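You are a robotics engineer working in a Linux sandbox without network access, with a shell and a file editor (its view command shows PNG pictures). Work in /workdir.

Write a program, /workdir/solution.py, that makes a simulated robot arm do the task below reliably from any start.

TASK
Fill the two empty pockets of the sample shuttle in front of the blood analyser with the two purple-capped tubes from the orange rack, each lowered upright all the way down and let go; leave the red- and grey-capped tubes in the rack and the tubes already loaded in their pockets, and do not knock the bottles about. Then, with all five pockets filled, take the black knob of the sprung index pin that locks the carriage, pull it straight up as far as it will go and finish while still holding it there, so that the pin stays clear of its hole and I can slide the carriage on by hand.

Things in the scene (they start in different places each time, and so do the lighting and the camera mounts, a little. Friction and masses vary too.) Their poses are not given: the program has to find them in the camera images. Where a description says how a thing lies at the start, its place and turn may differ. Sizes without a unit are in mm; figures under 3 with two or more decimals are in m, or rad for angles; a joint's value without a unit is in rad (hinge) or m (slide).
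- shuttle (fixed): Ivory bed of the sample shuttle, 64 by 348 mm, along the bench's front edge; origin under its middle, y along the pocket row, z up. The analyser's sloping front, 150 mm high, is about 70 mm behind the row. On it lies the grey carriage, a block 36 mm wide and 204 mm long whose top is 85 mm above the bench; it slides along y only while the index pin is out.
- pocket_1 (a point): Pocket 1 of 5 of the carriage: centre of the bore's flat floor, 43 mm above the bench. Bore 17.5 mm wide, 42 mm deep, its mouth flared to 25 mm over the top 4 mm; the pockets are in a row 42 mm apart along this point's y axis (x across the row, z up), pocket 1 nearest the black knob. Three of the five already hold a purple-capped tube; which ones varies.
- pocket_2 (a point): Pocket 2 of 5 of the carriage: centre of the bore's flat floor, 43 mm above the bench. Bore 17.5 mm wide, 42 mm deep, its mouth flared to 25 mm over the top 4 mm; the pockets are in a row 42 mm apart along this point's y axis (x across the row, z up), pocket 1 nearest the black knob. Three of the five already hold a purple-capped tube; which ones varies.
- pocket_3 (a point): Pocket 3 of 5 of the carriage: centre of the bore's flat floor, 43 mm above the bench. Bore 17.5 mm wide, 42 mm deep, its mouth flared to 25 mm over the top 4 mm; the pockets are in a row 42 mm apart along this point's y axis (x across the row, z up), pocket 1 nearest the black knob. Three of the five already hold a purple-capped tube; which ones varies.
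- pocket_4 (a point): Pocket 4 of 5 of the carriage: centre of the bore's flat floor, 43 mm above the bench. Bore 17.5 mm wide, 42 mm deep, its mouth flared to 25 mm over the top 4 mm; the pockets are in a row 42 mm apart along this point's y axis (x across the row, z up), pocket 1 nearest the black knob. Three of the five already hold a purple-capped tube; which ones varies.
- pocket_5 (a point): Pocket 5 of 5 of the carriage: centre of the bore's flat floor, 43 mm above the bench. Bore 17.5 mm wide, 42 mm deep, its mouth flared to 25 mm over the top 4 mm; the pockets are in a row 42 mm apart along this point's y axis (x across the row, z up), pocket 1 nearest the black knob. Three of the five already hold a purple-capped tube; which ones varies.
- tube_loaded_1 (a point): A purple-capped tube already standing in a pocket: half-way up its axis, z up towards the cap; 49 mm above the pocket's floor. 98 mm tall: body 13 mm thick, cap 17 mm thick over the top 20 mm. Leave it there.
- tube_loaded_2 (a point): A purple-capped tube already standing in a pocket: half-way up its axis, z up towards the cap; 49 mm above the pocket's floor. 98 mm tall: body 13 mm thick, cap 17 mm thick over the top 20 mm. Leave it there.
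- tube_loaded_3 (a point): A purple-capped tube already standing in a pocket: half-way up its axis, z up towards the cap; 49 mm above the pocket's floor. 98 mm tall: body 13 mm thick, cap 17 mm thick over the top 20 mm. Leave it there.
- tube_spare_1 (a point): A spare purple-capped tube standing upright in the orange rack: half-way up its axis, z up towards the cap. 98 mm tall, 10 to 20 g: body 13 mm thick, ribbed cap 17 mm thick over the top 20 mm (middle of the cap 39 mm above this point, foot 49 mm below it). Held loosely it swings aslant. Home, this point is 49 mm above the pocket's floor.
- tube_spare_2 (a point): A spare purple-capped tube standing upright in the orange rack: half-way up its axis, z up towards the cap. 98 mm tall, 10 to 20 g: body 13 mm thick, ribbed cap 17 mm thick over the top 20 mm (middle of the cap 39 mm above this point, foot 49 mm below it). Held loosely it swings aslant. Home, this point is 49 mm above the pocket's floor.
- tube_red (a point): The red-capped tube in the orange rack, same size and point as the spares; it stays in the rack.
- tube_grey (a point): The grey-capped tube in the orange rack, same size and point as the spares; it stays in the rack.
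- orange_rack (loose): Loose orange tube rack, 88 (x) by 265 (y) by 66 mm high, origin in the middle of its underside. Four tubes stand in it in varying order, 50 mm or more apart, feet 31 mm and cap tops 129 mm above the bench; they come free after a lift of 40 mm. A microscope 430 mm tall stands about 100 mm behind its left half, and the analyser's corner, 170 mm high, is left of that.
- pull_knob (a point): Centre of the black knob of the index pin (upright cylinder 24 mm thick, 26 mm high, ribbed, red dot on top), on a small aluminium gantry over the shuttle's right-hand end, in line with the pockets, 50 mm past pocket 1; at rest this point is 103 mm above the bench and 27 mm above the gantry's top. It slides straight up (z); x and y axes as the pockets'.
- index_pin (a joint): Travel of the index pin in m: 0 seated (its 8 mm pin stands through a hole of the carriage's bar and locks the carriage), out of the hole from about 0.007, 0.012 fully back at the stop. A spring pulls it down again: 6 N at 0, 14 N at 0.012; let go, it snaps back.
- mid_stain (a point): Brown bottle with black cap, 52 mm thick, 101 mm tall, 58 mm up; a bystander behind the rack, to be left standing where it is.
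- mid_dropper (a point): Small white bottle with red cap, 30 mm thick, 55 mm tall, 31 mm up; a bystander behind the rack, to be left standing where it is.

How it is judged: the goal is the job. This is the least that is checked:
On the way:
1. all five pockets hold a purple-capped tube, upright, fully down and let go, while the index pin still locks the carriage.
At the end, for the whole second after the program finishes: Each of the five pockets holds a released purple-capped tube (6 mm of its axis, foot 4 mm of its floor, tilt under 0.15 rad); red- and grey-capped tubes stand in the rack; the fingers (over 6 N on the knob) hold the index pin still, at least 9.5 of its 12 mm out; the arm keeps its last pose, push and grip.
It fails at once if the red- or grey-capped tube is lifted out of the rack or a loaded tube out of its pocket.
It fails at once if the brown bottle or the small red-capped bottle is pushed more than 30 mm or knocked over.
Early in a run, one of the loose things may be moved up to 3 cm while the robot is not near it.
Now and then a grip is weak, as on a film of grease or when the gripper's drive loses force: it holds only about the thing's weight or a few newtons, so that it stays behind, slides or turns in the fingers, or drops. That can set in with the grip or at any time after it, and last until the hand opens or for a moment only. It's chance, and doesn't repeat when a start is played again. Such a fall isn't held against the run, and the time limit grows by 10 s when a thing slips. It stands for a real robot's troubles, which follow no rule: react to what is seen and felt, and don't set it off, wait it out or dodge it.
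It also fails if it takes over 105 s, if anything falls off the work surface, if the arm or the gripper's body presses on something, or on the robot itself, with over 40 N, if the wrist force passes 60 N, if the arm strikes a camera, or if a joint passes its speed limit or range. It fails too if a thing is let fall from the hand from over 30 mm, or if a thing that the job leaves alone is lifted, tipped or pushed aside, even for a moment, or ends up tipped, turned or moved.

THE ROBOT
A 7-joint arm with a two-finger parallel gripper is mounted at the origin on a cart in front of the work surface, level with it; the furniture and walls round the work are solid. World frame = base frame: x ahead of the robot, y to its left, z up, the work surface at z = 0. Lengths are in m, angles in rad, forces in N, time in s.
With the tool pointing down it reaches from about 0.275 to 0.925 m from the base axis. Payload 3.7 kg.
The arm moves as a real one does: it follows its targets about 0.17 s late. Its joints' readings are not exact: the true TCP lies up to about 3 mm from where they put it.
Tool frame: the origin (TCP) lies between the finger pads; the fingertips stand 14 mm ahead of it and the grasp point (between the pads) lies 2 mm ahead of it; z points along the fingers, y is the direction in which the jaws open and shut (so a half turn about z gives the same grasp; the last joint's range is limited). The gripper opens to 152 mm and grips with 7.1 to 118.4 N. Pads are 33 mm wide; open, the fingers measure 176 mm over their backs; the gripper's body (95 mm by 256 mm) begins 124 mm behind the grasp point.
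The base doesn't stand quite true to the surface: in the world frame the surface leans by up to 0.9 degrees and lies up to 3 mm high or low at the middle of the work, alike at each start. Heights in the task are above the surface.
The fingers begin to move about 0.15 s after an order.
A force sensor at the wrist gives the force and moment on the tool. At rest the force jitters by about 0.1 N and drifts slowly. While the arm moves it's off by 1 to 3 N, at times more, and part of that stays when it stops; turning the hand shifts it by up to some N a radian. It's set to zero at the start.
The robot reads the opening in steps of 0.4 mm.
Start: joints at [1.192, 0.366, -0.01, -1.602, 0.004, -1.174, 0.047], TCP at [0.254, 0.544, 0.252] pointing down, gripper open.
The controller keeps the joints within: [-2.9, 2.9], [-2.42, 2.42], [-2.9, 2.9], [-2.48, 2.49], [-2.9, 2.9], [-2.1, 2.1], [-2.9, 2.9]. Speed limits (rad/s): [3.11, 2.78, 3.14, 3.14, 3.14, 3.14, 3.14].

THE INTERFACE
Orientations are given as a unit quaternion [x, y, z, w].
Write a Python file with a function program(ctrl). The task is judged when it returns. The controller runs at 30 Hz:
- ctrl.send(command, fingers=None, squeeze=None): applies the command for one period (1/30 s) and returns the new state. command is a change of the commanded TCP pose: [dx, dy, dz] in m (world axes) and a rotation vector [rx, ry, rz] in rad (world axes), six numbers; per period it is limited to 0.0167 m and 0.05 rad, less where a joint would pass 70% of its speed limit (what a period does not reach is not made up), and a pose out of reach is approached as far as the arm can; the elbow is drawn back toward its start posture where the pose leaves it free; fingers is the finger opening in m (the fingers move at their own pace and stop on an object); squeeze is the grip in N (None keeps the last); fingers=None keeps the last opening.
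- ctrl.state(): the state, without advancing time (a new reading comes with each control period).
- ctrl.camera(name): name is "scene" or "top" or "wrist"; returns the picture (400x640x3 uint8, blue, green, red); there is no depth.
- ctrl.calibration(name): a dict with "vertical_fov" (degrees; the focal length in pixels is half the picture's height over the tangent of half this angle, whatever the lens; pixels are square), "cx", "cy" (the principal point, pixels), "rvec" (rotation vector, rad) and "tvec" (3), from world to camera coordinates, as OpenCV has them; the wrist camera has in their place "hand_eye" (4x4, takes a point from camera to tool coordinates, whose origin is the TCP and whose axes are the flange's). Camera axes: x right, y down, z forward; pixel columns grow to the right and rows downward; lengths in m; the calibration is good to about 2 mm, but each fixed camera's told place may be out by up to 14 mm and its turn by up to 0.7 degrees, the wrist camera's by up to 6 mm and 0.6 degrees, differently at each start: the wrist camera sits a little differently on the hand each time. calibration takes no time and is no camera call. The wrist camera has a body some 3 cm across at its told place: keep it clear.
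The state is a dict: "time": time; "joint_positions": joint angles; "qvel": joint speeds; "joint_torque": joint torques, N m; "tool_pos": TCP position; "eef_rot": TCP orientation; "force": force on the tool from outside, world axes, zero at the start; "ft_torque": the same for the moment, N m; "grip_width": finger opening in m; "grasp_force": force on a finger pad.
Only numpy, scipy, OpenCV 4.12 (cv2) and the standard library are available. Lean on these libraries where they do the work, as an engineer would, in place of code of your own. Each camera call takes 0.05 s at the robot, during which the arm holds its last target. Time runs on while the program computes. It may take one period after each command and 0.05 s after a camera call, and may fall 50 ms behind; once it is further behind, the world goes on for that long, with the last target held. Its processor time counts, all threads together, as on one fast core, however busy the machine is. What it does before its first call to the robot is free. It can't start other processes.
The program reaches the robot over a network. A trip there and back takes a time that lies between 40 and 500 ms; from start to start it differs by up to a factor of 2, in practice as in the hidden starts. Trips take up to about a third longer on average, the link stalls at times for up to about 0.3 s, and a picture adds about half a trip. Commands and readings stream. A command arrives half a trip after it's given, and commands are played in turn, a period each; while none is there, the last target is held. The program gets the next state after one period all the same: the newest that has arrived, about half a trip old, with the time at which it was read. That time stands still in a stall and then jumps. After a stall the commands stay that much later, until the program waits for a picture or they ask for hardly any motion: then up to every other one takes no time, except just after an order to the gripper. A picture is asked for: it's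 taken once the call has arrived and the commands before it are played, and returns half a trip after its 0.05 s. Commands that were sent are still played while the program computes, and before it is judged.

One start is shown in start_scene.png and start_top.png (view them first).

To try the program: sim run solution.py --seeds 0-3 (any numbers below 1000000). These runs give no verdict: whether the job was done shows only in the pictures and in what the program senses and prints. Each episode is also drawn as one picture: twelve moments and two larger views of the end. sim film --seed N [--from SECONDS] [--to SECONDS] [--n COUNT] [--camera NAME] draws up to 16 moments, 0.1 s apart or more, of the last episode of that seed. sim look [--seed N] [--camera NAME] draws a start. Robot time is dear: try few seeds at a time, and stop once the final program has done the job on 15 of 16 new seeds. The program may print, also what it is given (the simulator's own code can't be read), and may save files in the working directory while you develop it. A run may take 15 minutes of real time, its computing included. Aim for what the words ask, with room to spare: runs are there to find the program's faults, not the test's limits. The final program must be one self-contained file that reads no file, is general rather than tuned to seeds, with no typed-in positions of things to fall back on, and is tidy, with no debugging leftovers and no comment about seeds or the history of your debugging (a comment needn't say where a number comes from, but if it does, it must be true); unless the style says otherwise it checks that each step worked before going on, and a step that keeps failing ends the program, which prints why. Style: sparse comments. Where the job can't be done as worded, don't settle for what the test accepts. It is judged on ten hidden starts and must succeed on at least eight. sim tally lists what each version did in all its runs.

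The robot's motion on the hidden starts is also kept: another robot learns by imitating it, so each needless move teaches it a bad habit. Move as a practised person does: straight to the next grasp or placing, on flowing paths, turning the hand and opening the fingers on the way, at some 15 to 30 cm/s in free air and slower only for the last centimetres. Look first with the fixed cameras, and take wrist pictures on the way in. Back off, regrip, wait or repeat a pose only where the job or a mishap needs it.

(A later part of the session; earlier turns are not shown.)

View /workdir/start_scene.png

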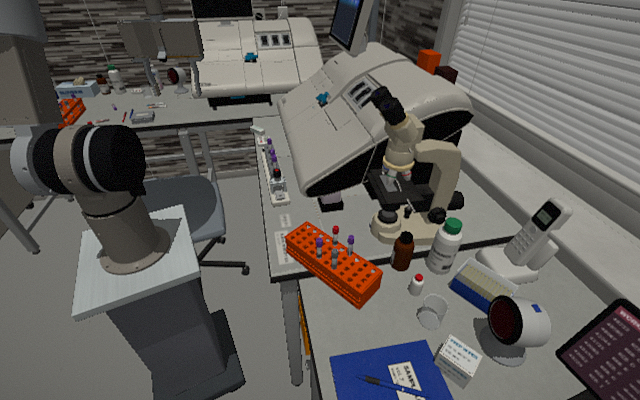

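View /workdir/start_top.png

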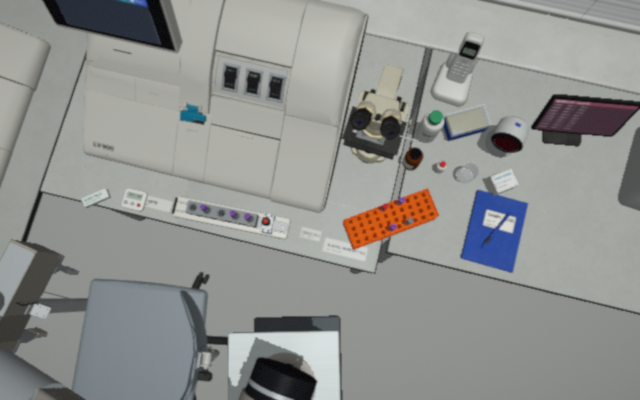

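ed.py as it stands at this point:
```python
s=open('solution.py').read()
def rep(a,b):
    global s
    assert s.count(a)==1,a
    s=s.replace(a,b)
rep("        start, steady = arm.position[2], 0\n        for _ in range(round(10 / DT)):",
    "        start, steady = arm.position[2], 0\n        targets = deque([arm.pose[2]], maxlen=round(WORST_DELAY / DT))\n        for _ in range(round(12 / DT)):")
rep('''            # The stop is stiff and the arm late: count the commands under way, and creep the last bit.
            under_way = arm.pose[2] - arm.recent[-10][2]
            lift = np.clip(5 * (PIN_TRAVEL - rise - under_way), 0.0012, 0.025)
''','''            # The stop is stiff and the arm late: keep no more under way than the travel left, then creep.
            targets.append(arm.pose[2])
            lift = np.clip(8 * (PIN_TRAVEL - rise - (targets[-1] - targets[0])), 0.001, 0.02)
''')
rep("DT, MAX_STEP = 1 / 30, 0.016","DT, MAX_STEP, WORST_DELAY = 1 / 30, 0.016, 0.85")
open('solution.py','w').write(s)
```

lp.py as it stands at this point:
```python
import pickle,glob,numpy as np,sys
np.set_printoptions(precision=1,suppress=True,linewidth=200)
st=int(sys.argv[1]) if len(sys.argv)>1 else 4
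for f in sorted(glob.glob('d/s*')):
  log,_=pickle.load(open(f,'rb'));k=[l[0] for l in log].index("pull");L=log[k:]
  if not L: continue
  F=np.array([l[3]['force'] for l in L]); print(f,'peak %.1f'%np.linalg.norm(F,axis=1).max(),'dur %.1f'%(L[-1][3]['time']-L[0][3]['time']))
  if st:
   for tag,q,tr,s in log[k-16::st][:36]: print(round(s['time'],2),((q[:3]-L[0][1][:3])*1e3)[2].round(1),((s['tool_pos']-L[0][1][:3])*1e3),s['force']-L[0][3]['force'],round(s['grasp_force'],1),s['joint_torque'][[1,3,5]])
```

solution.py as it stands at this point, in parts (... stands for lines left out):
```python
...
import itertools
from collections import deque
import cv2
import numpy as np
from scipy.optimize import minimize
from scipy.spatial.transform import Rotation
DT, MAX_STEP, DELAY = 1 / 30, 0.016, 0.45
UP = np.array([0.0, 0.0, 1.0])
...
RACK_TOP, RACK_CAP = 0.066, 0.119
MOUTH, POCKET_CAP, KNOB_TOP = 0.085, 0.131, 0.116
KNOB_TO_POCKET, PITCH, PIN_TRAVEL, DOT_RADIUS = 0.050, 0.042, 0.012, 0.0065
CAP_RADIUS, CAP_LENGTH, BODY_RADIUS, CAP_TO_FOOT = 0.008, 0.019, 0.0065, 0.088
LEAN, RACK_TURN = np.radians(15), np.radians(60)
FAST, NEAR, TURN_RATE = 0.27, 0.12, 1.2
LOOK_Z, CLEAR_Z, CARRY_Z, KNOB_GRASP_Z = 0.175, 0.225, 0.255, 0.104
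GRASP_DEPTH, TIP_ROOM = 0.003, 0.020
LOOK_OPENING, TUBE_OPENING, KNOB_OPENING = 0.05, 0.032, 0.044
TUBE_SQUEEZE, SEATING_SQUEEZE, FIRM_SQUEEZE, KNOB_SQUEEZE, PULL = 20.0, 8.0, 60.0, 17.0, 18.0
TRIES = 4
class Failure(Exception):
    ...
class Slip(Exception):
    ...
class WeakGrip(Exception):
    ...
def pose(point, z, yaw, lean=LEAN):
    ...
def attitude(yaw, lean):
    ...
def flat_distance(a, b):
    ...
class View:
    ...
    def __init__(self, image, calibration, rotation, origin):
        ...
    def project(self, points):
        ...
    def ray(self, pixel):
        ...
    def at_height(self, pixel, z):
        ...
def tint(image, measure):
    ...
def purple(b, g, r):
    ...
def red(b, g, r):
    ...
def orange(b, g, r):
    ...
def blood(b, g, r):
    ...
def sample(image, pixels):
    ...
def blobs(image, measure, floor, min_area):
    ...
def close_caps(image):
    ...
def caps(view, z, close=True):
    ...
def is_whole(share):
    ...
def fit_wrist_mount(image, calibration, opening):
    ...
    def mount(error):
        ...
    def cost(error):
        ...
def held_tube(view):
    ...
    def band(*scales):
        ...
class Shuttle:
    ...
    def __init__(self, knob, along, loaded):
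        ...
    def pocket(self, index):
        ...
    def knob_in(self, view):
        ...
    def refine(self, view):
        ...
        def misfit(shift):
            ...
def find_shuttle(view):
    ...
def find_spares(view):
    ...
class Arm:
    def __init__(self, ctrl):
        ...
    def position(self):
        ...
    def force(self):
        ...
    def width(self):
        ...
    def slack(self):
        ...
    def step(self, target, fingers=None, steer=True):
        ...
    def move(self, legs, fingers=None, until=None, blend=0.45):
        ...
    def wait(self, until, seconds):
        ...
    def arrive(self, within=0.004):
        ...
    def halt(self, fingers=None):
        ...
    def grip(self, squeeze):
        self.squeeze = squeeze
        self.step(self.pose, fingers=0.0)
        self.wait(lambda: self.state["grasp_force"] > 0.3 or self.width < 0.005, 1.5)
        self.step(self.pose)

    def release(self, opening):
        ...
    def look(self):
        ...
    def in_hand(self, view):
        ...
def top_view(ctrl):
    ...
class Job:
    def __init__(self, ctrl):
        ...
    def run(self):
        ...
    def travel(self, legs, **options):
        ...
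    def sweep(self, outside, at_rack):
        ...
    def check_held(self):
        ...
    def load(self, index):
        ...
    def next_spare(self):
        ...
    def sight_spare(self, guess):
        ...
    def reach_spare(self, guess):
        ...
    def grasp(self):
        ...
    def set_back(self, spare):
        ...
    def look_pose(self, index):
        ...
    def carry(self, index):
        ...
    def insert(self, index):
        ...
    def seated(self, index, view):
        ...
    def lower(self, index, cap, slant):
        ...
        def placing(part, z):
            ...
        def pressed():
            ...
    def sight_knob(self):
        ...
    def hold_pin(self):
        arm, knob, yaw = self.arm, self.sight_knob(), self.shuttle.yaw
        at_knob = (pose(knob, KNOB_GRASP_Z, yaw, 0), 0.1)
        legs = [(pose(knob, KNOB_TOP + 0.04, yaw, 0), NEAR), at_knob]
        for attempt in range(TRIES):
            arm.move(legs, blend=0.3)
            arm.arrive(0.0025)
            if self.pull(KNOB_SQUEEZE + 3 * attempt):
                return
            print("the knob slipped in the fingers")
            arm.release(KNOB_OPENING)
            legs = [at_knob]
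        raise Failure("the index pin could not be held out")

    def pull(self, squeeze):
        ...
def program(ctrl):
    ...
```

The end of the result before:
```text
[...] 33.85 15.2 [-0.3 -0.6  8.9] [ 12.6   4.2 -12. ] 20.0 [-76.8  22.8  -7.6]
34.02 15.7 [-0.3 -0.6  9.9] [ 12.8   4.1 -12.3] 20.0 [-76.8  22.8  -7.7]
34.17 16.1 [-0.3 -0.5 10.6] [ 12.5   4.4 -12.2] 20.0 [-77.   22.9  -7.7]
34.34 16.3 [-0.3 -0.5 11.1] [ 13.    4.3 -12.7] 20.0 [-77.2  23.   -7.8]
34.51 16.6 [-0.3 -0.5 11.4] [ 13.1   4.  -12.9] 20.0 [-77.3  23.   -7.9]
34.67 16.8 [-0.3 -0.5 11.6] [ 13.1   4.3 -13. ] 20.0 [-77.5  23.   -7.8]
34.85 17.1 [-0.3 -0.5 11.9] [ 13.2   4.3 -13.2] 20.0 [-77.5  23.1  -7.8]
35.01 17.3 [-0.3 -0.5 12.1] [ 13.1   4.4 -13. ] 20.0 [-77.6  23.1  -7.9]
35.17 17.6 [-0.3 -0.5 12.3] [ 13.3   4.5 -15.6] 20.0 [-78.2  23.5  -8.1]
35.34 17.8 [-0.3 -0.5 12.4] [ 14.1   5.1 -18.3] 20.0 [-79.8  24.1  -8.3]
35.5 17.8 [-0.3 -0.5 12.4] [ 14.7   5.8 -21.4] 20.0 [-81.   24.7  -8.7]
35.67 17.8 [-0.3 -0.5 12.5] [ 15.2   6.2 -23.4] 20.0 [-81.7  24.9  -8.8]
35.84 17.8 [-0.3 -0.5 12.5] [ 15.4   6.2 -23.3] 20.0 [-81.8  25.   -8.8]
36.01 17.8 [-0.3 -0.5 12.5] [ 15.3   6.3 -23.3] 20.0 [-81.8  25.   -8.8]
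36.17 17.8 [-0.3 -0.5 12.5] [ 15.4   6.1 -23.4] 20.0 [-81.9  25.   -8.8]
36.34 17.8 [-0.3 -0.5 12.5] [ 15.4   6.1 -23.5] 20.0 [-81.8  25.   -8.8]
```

```bash
cd /workdir && mv d/s* old/ && cat > ed.py <<'E'
s=open('solution.py').read()
s=s.replace('''            arm.arrive(0.0025)
            if self.pull''','''            arm.arrive(0.0025)
            arm.halt()
            if self.pull''')
s=s.replace('''self.width < 0.005, 1.5)
        self.step(self.pose)
''','''self.width < 0.005, 1.5)
        self.step(self.pose)
        self.wait(lambda: not self.slack, 0.3)
''')
open('solution.py','w').write(s)
E
python ed.py; sed -n '/def hold_pin/,$p' solution.py; cat solution.py wrap.py > dev.py; sim run dev.py --seeds 3002,3004 | grep -v drawn; python lp.py 5
```

```text
    def hold_pin(self):
        arm, knob, yaw = self.arm, self.sight_knob(), self.shuttle.yaw
        at_knob = (pose(knob, KNOB_GRASP_Z, yaw, 0), 0.1)
        legs = [(pose(knob, KNOB_TOP + 0.04, yaw, 0), NEAR), at_knob]
        for attempt in range(TRIES):
            arm.move(legs, blend=0.3)
            arm.arrive(0.0025)
            arm.halt()
            if self.pull(KNOB_SQUEEZE + 3 * attempt):
                return
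            print("the knob slipped in the fingers")
            arm.release(KNOB_OPENING)
            legs = [at_knob]
        raise Failure("the index pin could not be held out")

    def pull(self, squeeze):
        """Grip the knob and pull until the force is well over the spring's; False if it slips away."""
        arm = self.arm
        free = arm.force[2]
        # The stop is stiff and the arm late: a moderate grip gives way before the wrist is overloaded.
        arm.grip(squeeze)
        start, steady = arm.position[2], 0
        targets = deque([arm.pose[2]], maxlen=round(DELAY / DT))
        for _ in range(round(12 / DT)):
            tension, rise = free - arm.force[2], arm.position[2] - start
            slipped = rise > 2 * PIN_TRAVEL or (rise > 0.004 and tension < 7 * min(rise / PIN_TRAVEL, 1))
            if slipped or arm.slack or not 0.019 < arm.width < 0.028:
                return False
            at_stop = tension > PULL and rise > PIN_TRAVEL - 0.001
            steady = steady + arm.fresh if at_stop else 0
            if steady * DT > 0.5:
                return True
            targets.append(arm.pose[2])
            left = PIN_TRAVEL - rise - (targets[-1] - targets[0])
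            lift = 0 if at_stop else np.clip(6 * left, 0.0015, 0.025)
            if at_stop and tension > PULL + 8:
                lift = -0.002
            arm.step(arm.pose + (0, 0, lift * DT * arm.fresh, 0, 0), steer=False)
        return False


def program(ctrl):
    try:
        Job(ctrl).run()
        print("done: five pockets filled, index pin held at its stop")
    except Failure as failure:
        print(f"stopped: {failure}")
seed 3002: ran (33.52 s)
  peaks (forces smoothed over 0.04 s; joint_speed as a share of its limit): {'wrist_N': 29.71, 'joint_speed': 0.26}
  printed:
      caps [([0.4328, -0.3555], 1.05), ([0.4872, -0.3043], 0.58)]
      held (np.float64(-5.3), np.float64(14.5))
      shift [ 6.2 -7.5] [([15.5, 263.0], 2.73), ([-0.0, 134.0], 1.08), ([0.9, 215.9], 0.82)] None
      lower 3 True z 124.7 maxF on way [1.  1.2 1.5] end [-0.   0.1 16.9] t 13.3
      caps [([0.489, -0.302], 1.02)]
      held (np.float64(-3.1), np.float64(15.0))
      shift [ 0.1 -0.4] [([19.7, 172.3], 2.67), ([0.2, 50.0], 1.08), ([1.3, 129.9], 0.6), ([7.4, 212.5], 0.17)] [-0.2 -0. ]
      lower 1 True z 127.5 maxF on way [0.7 0.8 3.9] end [ 0.   0.6 16.8] t 24.8
      pull True [ 14.8   2.  -23.9] rise 12.1 0.0236
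    done: five pockets filled, index pin held at its stop
    d/s226531643.pkl
      carry grip min 19.951693969778717
seed 3004: ran (36.64 s)
  peaks (forces smoothed over 0.04 s; joint_speed as a share of its limit): {'wrist_N': 36.75, 'joint_speed': 0.26}
  printed:
      caps [([0.4694, -0.4353], 1.05), ([0.5291, -0.4191], 1.06)]
      held (np.float64(-9.7), np.float64(14.8))
      shift [ -6.1 -15.2] [([27.2, 318.9], 2.74), ([0.0, 134.0], 1.07)] None
      lower 4 True z 124.4 maxF on way [1.1 0.9 1.5] end [ 0.2  0.1 17.5] t 13.8
      caps [([0.5294, -0.4205], 1.03)]
      held (np.float64(-6.0), np.float64(14.8))
      shift [-0.4  1. ] [([21.8, 256.4], 2.65), ([-0.3, 91.9], 1.06), ([0.3, 134.1], 1.06), ([4.2, 211.3], 0.48), ([-0.7, 56.9], 0.09)] None
      lower 3 True z 127.2 maxF on way [0.9 0.7 1.1] end [-0.5 -0.1 18.6] t 26.6
      pull True [ 11.8 -22.6 -25. ] rise 12.5 0.0236
    done: five pockets filled, index pin held at its stop
    d/s226530950.pkl
      carry grip min 19.962474522180855
2 run
d/s226530950.pkl peak 35.1 dur 4.4
30.32 5.2 [-1.  -2.9 36.4] [-0.2  0.6  0.2] 0.0 [2.1 3.8 2.7]
30.48 -1.6 [-0.6 -1.7 19.7] [-0.4  0.4  0.1] 0.0 [1.5 3.2 2.7]
30.65 -1.8 [-0.7 -1.1  5.2] [ 0.   0.7 -0.2] 0.0 [-13.6   4.    2.4]
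30.82 0.0 [-0.5 -0.7 -0.4] [-0.1  0.2  0.1] 0.0 [-10.3   3.5   2.4]
30.98 0.0 [ 0.5  0.3 -0.7] [-0.2  0.5  0.4] 0.0 [-6.5  3.6  2.4]
31.15 0.0 [ 0.5  0.3 -0.7] [-0.3  0.4  0.4] 0.0 [-22.1   8.8  -0.1]
31.32 0.8 [ 0.3  1.  -0.7] [-3.2 -7.1  4.9] 16.7 [-28.5  12.   -1.5]
31.48 5.0 [ 0.3  1.  -0.7] [ -4.1 -10.7   6.1] 17.0 [-28.6  12.   -1.6]
31.65 9.1 [ 0.1  1.2 -0.6] [  1.9 -14.8   4.7] 17.0 [-62.1  18.9  -4.2]
31.81 11.3 [-0.1  1.5  0.2] [  7.8 -20.1  -6.3] 17.0 [-81.3  23.6  -7.1]
31.98 13.1 [-0.   1.5  3.6] [  8.1 -21.   -8.7] 17.0 [-75.1  23.5  -7.1]
32.15 14.4 [-0.   1.6  5.9] [  8.4 -21.3  -9.9] 17.0 [-76.6  23.8  -7.3]
32.32 15.3 [-0.   1.6  7.5] [  8.8 -21.8 -11.6] 17.0 [-77.5  24.2  -7.4]
32.48 15.9 [-0.   1.6  8.7] [  8.5 -21.7 -12.1] 17.0 [-77.4  24.3  -7.5]
32.64 16.3 [0.  1.6 9.5] [  8.8 -21.8 -12.5] 17.0 [-77.7  24.4  -7.6]
32.82 16.6 [ 0.   1.6 10.1] [  8.7 -22.  -12.6] 17.0 [-78.   24.5  -7.6]
32.98 16.8 [ 0.   1.6 10.4] [  8.6 -22.  -12.8] 17.0 [-78.1  24.6  -7.6]
33.15 17.1 [ 0.   1.6 10.7] [  8.9 -21.7 -13.1] 17.0 [-78.2  24.7  -7.6]
33.32 17.3 [ 0.   1.6 11. ] [  9.  -22.  -13.3] 17.0 [-78.4  24.7  -7.6]
33.48 17.6 [ 0.   1.6 11.2] [  8.9 -22.1 -13.8] 17.0 [-78.5  24.7  -7.7]
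33.65 17.8 [ 0.   1.6 11.4] [  9.1 -21.8 -13.5] 17.0 [-78.5  24.7  -7.7]
33.82 18.1 [ 0.   1.6 11.7] [  9.5 -21.8 -13.8] 17.0 [-78.5  24.8  -7.7]
33.82 18.1 [ 0.   1.6 11.7] [  9.5 -21.8 -13.8] 17.0 [-78.5  24.8  -7.7]
34.15 18.2 [ 0.   1.7 11.9] [  9.9 -21.8 -16.4] 17.0 [-79.9  25.5  -7.9]
34.31 18.5 [-0.   1.7 11.9] [ 10.  -21.7 -16.9] 17.0 [-80.4  25.8  -8. ]
34.48 18.7 [-0.   1.7 11.9] [ 10.4 -21.5 -17.6] 17.0 [-82.5  26.5  -8.3]
34.64 19.0 [-0.   1.7 11.9] [ 10.6 -21.6 -17.8] 17.0 [-84.6  27.1  -8.7]
34.81 19.0 [-0.   1.7 12.1] [ 11.  -20.9 -22.4] 17.0 [-86.8  25.5  -8.3]
34.98 19.0 [-0.   1.8 12.1] [ 11.6 -21.9 -24.4] 17.0 [-88.2  26.5  -8.6]
35.15 19.0 [-0.   1.8 12.1] [ 11.8 -22.3 -24.9] 17.0 [-88.1  26.5  -8.6]
d/s226531643.pkl peak 28.5 dur 3.5
28.09 11.1 [-0.8 -0.6 37.8] [ 0.3 -0.4  0.1] 0.0 [-0.1  4.1  2.7]
28.26 -0.6 [-0.4  0.5 21. ] [ 0.2 -0.5  0.5] 0.0 [-0.1  3.4  2.7]
28.42 -1.8 [-0.3  0.9  6.6] [ 0.1  0.3 -0.4] 0.0 [-12.8   4.2   2.4]
28.58 0.0 [-0.3  0.7 -0.4] [ 0.1 -0.2 -0.1] 0.0 [-13.9   3.8   2.4]
28.76 0.0 [ 0.2  0.7 -0.8] [ 0.2 -0.1  0.3] 0.0 [-17.6   5.8   1.6]
28.93 0.0 [ 0.1  0.7 -0.7] [0.1 0.1 0.3] 0.0 [-26.   10.2  -0.4]
29.09 1.7 [ 0.3  0.6 -0.6] [ 7.9  1.3 -4.5] 16.9 [-28.2  12.5  -1.4]
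29.25 5.8 [ 0.2  0.6 -0.6] [ 9.8  1.2 -6.4] 17.0 [-39.3  15.5  -2.6]
29.43 9.6 [ 0.2  0.6 -0.5] [11.3  2.1 -6.3] 17.0 [-78.2  24.9  -7.6]
29.59 11.4 [0.2 0.6 2. ] [12.2  1.7 -7.8] 17.0 [-79.3  22.1  -7.5]
29.76 12.6 [0.2 0.6 4.8] [12.3  1.8 -9.6] 17.0 [-77.2  22.7  -7.6]
29.92 14.2 [0.2 0.6 6.3] [ 12.4   1.9 -10.7] 17.0 [-79.1  22.9  -7.7]
30.09 15.2 [0.2 0.6 7.7] [ 12.3   1.5 -11.4] 17.0 [-79.9  23.1  -7.7]
30.26 15.5 [0.2 0.7 8.9] [ 12.6   1.8 -12.5] 17.0 [-79.1  23.3  -7.8]
30.42 15.9 [0.2 0.7 9.6] [ 12.4   1.9 -12.5] 17.0 [-79.5  23.4  -7.8]
30.59 16.5 [0.2 0.6 9.9] [ 12.5   2.3 -12.9] 17.0 [-80.4  23.5  -7.8]
30.76 16.7 [ 0.3  0.6 10.4] [ 12.7   2.8 -13.2] 17.0 [-80.1  23.6  -7.8]
30.93 17.0 [ 0.3  0.6 10.8] [ 12.6   2.4 -13.4] 17.0 [-80.   23.6  -7.8]
31.09 17.2 [ 0.3  0.7 11.1] [ 12.7   1.9 -13.7] 17.0 [-80.2  23.6  -7.9]
31.25 17.5 [ 0.3  0.7 11.3] [ 12.7   2.  -13.6] 17.0 [-80.4  23.7  -7.9]
31.43 17.7 [ 0.3  0.7 11.5] [ 12.8   2.1 -15. ] 17.0 [-80.5  23.8  -8. ]
31.59 18.0 [ 0.2  0.7 11.6] [ 13.7   1.9 -18.1] 17.0 [-82.2  24.5  -8.2]
31.76 18.0 [ 0.2  0.8 11.7] [ 14.    1.8 -20.7] 17.0 [-83.5  24.9  -8.5]
31.93 18.0 [ 0.2  0.8 11.7] [ 14.3   2.  -22.4] 17.0 [-83.6  25.2  -8.6]
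32.09 18.0 [ 0.2  0.8 11.7] [ 14.5   2.  -23.8] 17.0 [-83.1  25.4  -8.6]
```

```bash
cd /workdir && mv d/s* old/ && cat > ed.py <<'E'
s=open('solution.py').read()
s=s.replace('''        arm = self.arm
        free = arm.force[2]
''','''        arm, along = self.arm, self.shuttle.along
        free = arm.force.copy()
''')
s=s.replace('''            tension, rise = free - arm.force[2], arm.position[2] - start
''','''            load = arm.force - free
            tension, rise = -load[2], arm.position[2] - start
''')
s=s.replace('''            arm.step(arm.pose + (0, 0, lift * DT * arm.fresh, 0, 0), steer=False)
''','''            give = np.clip(0.00012 * load @ along, -0.003, 0.003)
            arm.step(arm.pose + np.r_[lift * UP + give * along, 0, 0] * DT * arm.fresh, steer=False)
''')
open('solution.py','w').write(s)
E
python ed.py; cat solution.py wrap.py > dev.py; sim run dev.py --seeds 3004 | grep -v drawn; python lp.py 5
```

```text
seed 3004: ran (36.66 s, 0.11 s of it while the program computed)
  peaks (forces smoothed over 0.04 s; joint_speed as a share of its limit): {'wrist_N': 30.24, 'joint_speed': 0.26}
  printed:
      caps [([0.4694, -0.4353], 1.05), ([0.5291, -0.4191], 1.06)]
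      held (np.float64(-9.7), np.float64(14.8))
      shift [ -6.1 -15.2] [([27.2, 318.9], 2.74), ([0.0, 134.0], 1.07)] None
      lower 4 True z 124.3 maxF on way [ 2.   0.8 10.1] end [ 0.8 -0.3 19.7] t 13.9
      caps [([0.5294, -0.4205], 1.02)]
      held (np.float64(-6.0), np.float64(15.0))
      shift [-0.3  0.9] [([21.7, 256.5], 2.64), ([-0.3, 91.9], 1.07), ([0.3, 134.1], 1.06), ([4.2, 211.3], 0.48), ([-0.7, 56.9], 0.09)] None
      lower 3 True z 127.0 maxF on way [0.9 0.8 1.1] end [-1.1 -0.2 18.1] t 26.7
      pull True [ 14.4  -6.8 -25.2] rise 12.3 0.0236
    done: five pockets filled, index pin held at its stop
    d/s226597787.pkl
      carry grip min 19.96162938186899
1 run
d/s226597787.pkl peak 29.7 dur 4.2
30.44 5.2 [-1.  -3.1 36.4] [ 0.1 -0.1  0.5] 0.0 [2.3 3.8 2.7]
30.61 -1.6 [-0.7 -1.9 19.7] [-0.3 -0.8  0.2] 0.0 [1.5 3.2 2.8]
30.77 -1.8 [-0.8 -1.3  5.2] [ 0.2 -0.4 -0.7] 0.0 [-13.5   4.1   2.4]
30.94 0.0 [-0.5 -0.8 -0.4] [-0.1 -0.3 -0.1] 0.0 [-10.2   3.4   2.4]
31.1 0.0 [ 0.5  0.1 -0.7] [-0.2 -0.3  0.3] 0.0 [-5.4  3.4  2.4]
31.27 0.0 [ 0.6  0.8 -0.7] [-0.  -0.2  0.1] 0.0 [-22.1   8.8  -0.2]
31.43 0.8 [ 0.5  1.6 -0.7] [-4.  -5.7  4.1] 16.7 [-28.5  12.   -1.8]
31.61 5.0 [ 0.5  1.6 -0.7] [-2.5 -9.   4.8] 17.0 [-29.8  12.5  -1.9]
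31.77 9.1 [ 0.3  1.8 -0.6] [  3.3 -12.1   3.2] 17.0 [-62.8  19.2  -4.5]
31.94 11.3 [0.1 2.  0.3] [  9.  -16.6  -7. ] 17.0 [-81.1  23.2  -7.2]
32.11 13.0 [0.2 2.1 3.7] [  9.3 -16.9  -8.9] 17.0 [-74.9  23.3  -7.2]
32.27 14.4 [0.2 2.1 6. ] [  9.6 -17.  -10.5] 17.0 [-76.4  23.6  -7.3]
32.43 15.2 [0.2 2.1 7.5] [  9.5 -15.6 -11.3] 17.0 [-77.3  23.8  -7.5]
32.61 15.8 [0.2 2.  8.7] [ 10.1 -14.6 -12.2] 17.0 [-77.1  23.9  -7.5]
32.77 16.2 [0.2 2.  9.6] [ 10.  -13.7 -12.7] 17.0 [-77.4  24.   -7.6]
32.93 16.5 [ 0.2  2.  10. ] [ 10.2 -13.  -12.8] 17.0 [-77.7  24.   -7.6]
33.1 16.7 [ 0.2  2.  10.4] [ 10.6 -11.8 -13.2] 17.0 [-77.8  24.1  -7.6]
33.27 17.0 [ 0.2  1.9 10.7] [ 10.8 -10.8 -13.3] 17.0 [-77.9  24.1  -7.6]
33.44 17.2 [ 0.2  1.9 11. ] [ 10.8 -10.2 -13.8] 17.0 [-78.   24.1  -7.7]
33.61 17.5 [ 0.2  1.9 11.2] [ 11.3  -9.5 -13.8] 17.0 [-78.   24.1  -7.6]
33.77 17.7 [ 0.2  1.9 11.4] [ 11.3  -8.6 -13.9] 17.0 [-78.1  24.1  -7.7]
33.82 17.9 [ 0.2  1.9 11.5] [ 11.7  -8.6 -13.9] 17.0 [-78.1  24.1  -7.7]
34.11 17.9 [ 0.2  1.9 11.7] [ 11.9  -8.  -17.1] 17.0 [-79.3  24.7  -7.9]
34.27 18.2 [ 0.2  1.9 11.7] [ 12.5  -7.6 -17. ] 17.0 [-80.4  25.   -8. ]
34.44 18.4 [ 0.1  1.9 11.7] [ 12.9  -7.3 -17.6] 17.0 [-82.3  25.6  -8.4]
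34.61 18.7 [ 0.1  1.9 11.7] [ 13.   -6.9 -17.9] 17.0 [-84.7  26.4  -8.7]
34.77 18.8 [ 0.1  1.9 11.9] [ 13.7  -6.6 -22.9] 17.0 [-86.9  25.   -8.3]
34.93 18.8 [ 0.1  2.  11.9] [ 14.3  -6.9 -24.7] 17.0 [-89.   25.8  -8.6]
35.1 18.8 [ 0.1  2.  11.9] [ 14.4  -6.9 -25.2] 17.0 [-89.1  25.8  -8.7]
```

```bash
cd /workdir && sed -i 's/np.clip(6 \* left, 0.0015, 0.025)/np.clip(6 * left, 0.002, 0.025)/' solution.py && sim run solution.py --seeds 4000-4007
```

```text
seed 4000: ran (36.27 s)
  peaks (forces smoothed over 0.04 s; joint_speed as a share of its limit): {'wrist_N': 30.61, 'joint_speed': 0.26}
  printed:
    done: five pockets filled, index pin held at its stop
seed 4001: ran (34.03 s)
  peaks (forces smoothed over 0.04 s; joint_speed as a share of its limit): {'wrist_N': 28.34, 'joint_speed': 0.25}
  printed:
    done: five pockets filled, index pin held at its stop
seed 4002: ran (32.25 s)
  peaks (forces smoothed over 0.04 s; joint_speed as a share of its limit): {'wrist_N': 39.33, 'joint_speed': 0.27}
  printed:
    done: five pockets filled, index pin held at its stop
seed 4003: ran (35.24 s, 0.1 s of it while the program computed)
  peaks (forces smoothed over 0.04 s; joint_speed as a share of its limit): {'wrist_N': 32.21, 'joint_speed': 0.27}
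  printed:
    done: five pockets filled, index pin held at its stop
seed 4004: ran (35.86 s)
  peaks (forces smoothed over 0.04 s; joint_speed as a share of its limit): {'wrist_N': 33.65, 'joint_speed': 0.25}
  printed:
    done: five pockets filled, index pin held at its stop
seed 4005: ran (33.09 s, 0.06 s of it while the program computed)
  peaks (forces smoothed over 0.04 s; joint_speed as a share of its limit): {'wrist_N': 33.06, 'joint_speed': 0.27}
  printed:
    done: five pockets filled, index pin held at its stop
seed 4006: ran (31.99 s)
  peaks (forces smoothed over 0.04 s; joint_speed as a share of its limit): {'wrist_N': 32.44, 'joint_speed': 0.27}
  printed:
    done: five pockets filled, index pin held at its stop
seed 4007: ran (35.88 s)
  peaks (forces smoothed over 0.04 s; joint_speed as a share of its limit): {'wrist_N': 31.54, 'joint_speed': 0.27}
  printed:
    done: five pockets filled, index pin held at its stop
seed 4000 drawn, picture: /workdir/pics/film_73_4000.png
seed 4001 drawn, picture: /workdir/pics/film_73_4001.png
seed 4002 drawn, picture: /workdir/pics/film_73_4002.png
seed 4003 drawn, picture: /workdir/pics/film_73_4003.png
seed 4004 drawn, picture: /workdir/pics/film_73_4004.png
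seed 4005 drawn, picture: /workdir/pics/film_73_4005.png
seed 4006 drawn, picture: /workdir/pics/film_73_4006.png
seed 4007 drawn, picture: /workdir/pics/film_73_4007.png
8 run
```

```bash
cd /workdir && sim run solution.py --seeds 4008-4015
```

View /workdir/pics/film_73_4002.png

```text
seed 4008: ran (33.12 s, 0.06 s of it while the program computed)
  peaks (forces smoothed over 0.04 s; joint_speed as a share of its limit): {'wrist_N': 31.88, 'joint_speed': 0.27}
  printed:
    done: five pockets filled, index pin held at its stop
seed 4009: ran (35.16 s, 0.05 s of it while the program computed)
  peaks (forces smoothed over 0.04 s; joint_speed as a share of its limit): {'wrist_N': 30.74, 'joint_speed': 0.26}
  printed:
    done: five pockets filled, index pin held at its stop
seed 4010: ran (33.59 s)
  peaks (forces smoothed over 0.04 s; joint_speed as a share of its limit): {'wrist_N': 33.2, 'joint_speed': 0.26}
  printed:
    done: five pockets filled, index pin held at its stop
seed 4011: ran (33.66 s, 0.1 s of it while the program computed)
  peaks (forces smoothed over 0.04 s; joint_speed as a share of its limit): {'wrist_N': 32.59, 'joint_speed': 0.27}
  printed:
    done: five pockets filled, index pin held at its stop
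seed 4012: ran (41.09 s, 0.12 s of it while the program computed)
  peaks (forces smoothed over 0.04 s; joint_speed as a share of its limit): {'wrist_N': 38.67, 'joint_speed': 0.34}
  printed:
    the tube caught on the pocket's mouth
    the tube caught on the pocket's mouth
    done: five pockets filled, index pin held at its stop
seed 4013: ran (31.89 s, 0.12 s of it while the program computed)
  peaks (forces smoothed over 0.04 s; joint_speed as a share of its limit): {'wrist_N': 29.65, 'joint_speed': 0.25}
  printed:
    done: five pockets filled, index pin held at its stop
seed 4014: ran (34.65 s, 0.05 s of it while the program computed)
  peaks (forces smoothed over 0.04 s; joint_speed as a share of its limit): {'wrist_N': 32.59, 'joint_speed': 0.25}
  printed:
    done: five pockets filled, index pin held at its stop
seed 4015: ran (34.05 s, 0.11 s of it while the program computed)
  peaks (forces smoothed over 0.04 s; joint_speed as a share of its limit): {'wrist_N': 32.27, 'joint_speed': 0.28}
  printed:
    done: five pockets filled, index pin held at its stop
seed 4008 drawn, picture: /workdir/pics/film_81_4008.png
seed 4009 drawn, picture: /workdir/pics/film_81_4009.png
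seed 4010 drawn, picture: /workdir/pics/film_81_4010.png
seed 4011 drawn, picture: /workdir/pics/film_81_4011.png
seed 4012 drawn, picture: /workdir/pics/film_81_4012.png
seed 4013 drawn, picture: /workdir/pics/film_81_4013.png
seed 4014 drawn, picture: /workdir/pics/film_81_4014.png
seed 4015 drawn, picture: /workdir/pics/film_81_4015.png
8 run
```

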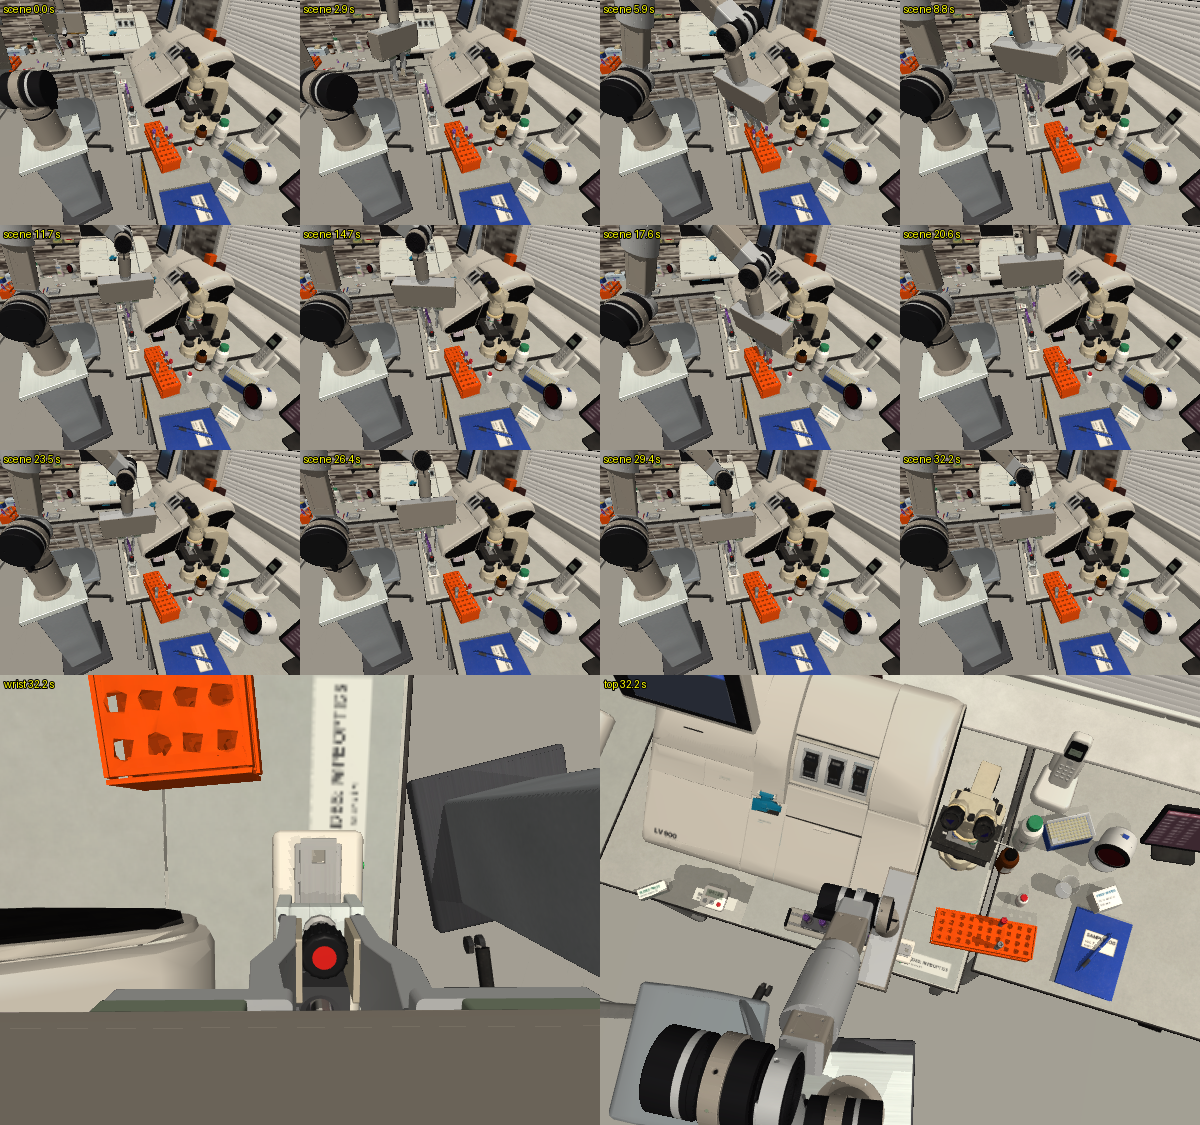

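```bash
cd /workdir && mv d/s* old/; cat solution.py wrap.py > dev.py; sim film --seed 4012 --from 9 --to 36 --n 16 --camera wrist; sim run dev.py --seeds 4012
```

```text
picture: /workdir/pics/part_3_4012.png
seed 4012: ran (44.62 s, 0.28 s of it while the program computed)
  peaks (forces smoothed over 0.04 s; joint_speed as a share of its limit): {'wrist_N': 38.74, 'joint_speed': 0.33}
  printed:
      caps [([0.4731, -0.3918], 1.0), ([0.4848, -0.3425], 0.97)]
      held (np.float64(-7.5), np.float64(14.5))
      shift [-15.2  -0.3] [([37.9, 219.5], 2.7), ([-1.2, 49.6], 1.05), ([1.2, 176.4], 1.05)] None
      lower 2 True z 124.5 maxF on way [0.7 0.6 1.6] end [ 0.5 -0.6 18.6] t 12.9
      caps [([0.4841, -0.343], 1.01)]
      held (np.float64(-3.1), np.float64(0.5))
      shift [-1.8 -0.6] [([25.3, 172.0], 2.63), ([0.6, 50.0], 1.03), ([3.4, 129.1], 0.68)] [-0.6  0. ]
      lower 1 False z 166.2 maxF on way [0.3 0.5 0.6] end [-0.5  8.6 34.7] t 23.1
    the tube caught on the pocket's mouth
      held (np.float64(-7.7), np.float64(0.5))
      shift [-0.3  0.6] [([24.2, 175.5], 2.82), ([0.5, 49.7], 1.02), ([3.3, 128.3], 0.6)] [-0.5  0.3]
      lower 1 False z 161.0 maxF on way [0.4 0.9 0.7] end [ 0.5 10.2 37.3] t 27.2
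    the tube caught on the pocket's mouth
      held (np.float64(-12.8), np.float64(1.5))
      shift [0.  0.7] [([23.7, 181.1], 2.96), ([0.5, 49.6], 1.03), ([3.0, 128.2], 0.61)] [-0.5  0.4]
      lower 1 False z 155.2 maxF on way [0.8 0.8 0.5] end [ 0.4  7.1 29.5] t 31.2
    the tube caught on the pocket's mouth
      held (np.float64(-19.1), np.float64(21.2))
      shift [0. 0.] [([22.9, 189.4], 3.32), ([0.6, 49.0], 1.02), ([2.8, 129.1], 0.62)] [-0.6  1. ]
      lower 1 True z 112.2 maxF on way [0.7 0.9 0.9] end [-0.5 -0.3 17.5] t 36.0
      pull True [ 14.1  -3.1 -23.2] rise 12.2 0.0236
    done: five pockets filled, index pin held at its stop
    d/s226953538.pkl
      carry grip min 19.917436502873898
seed 4012 drawn, picture: /workdir/pics/film_82_4012.png
1 run
```

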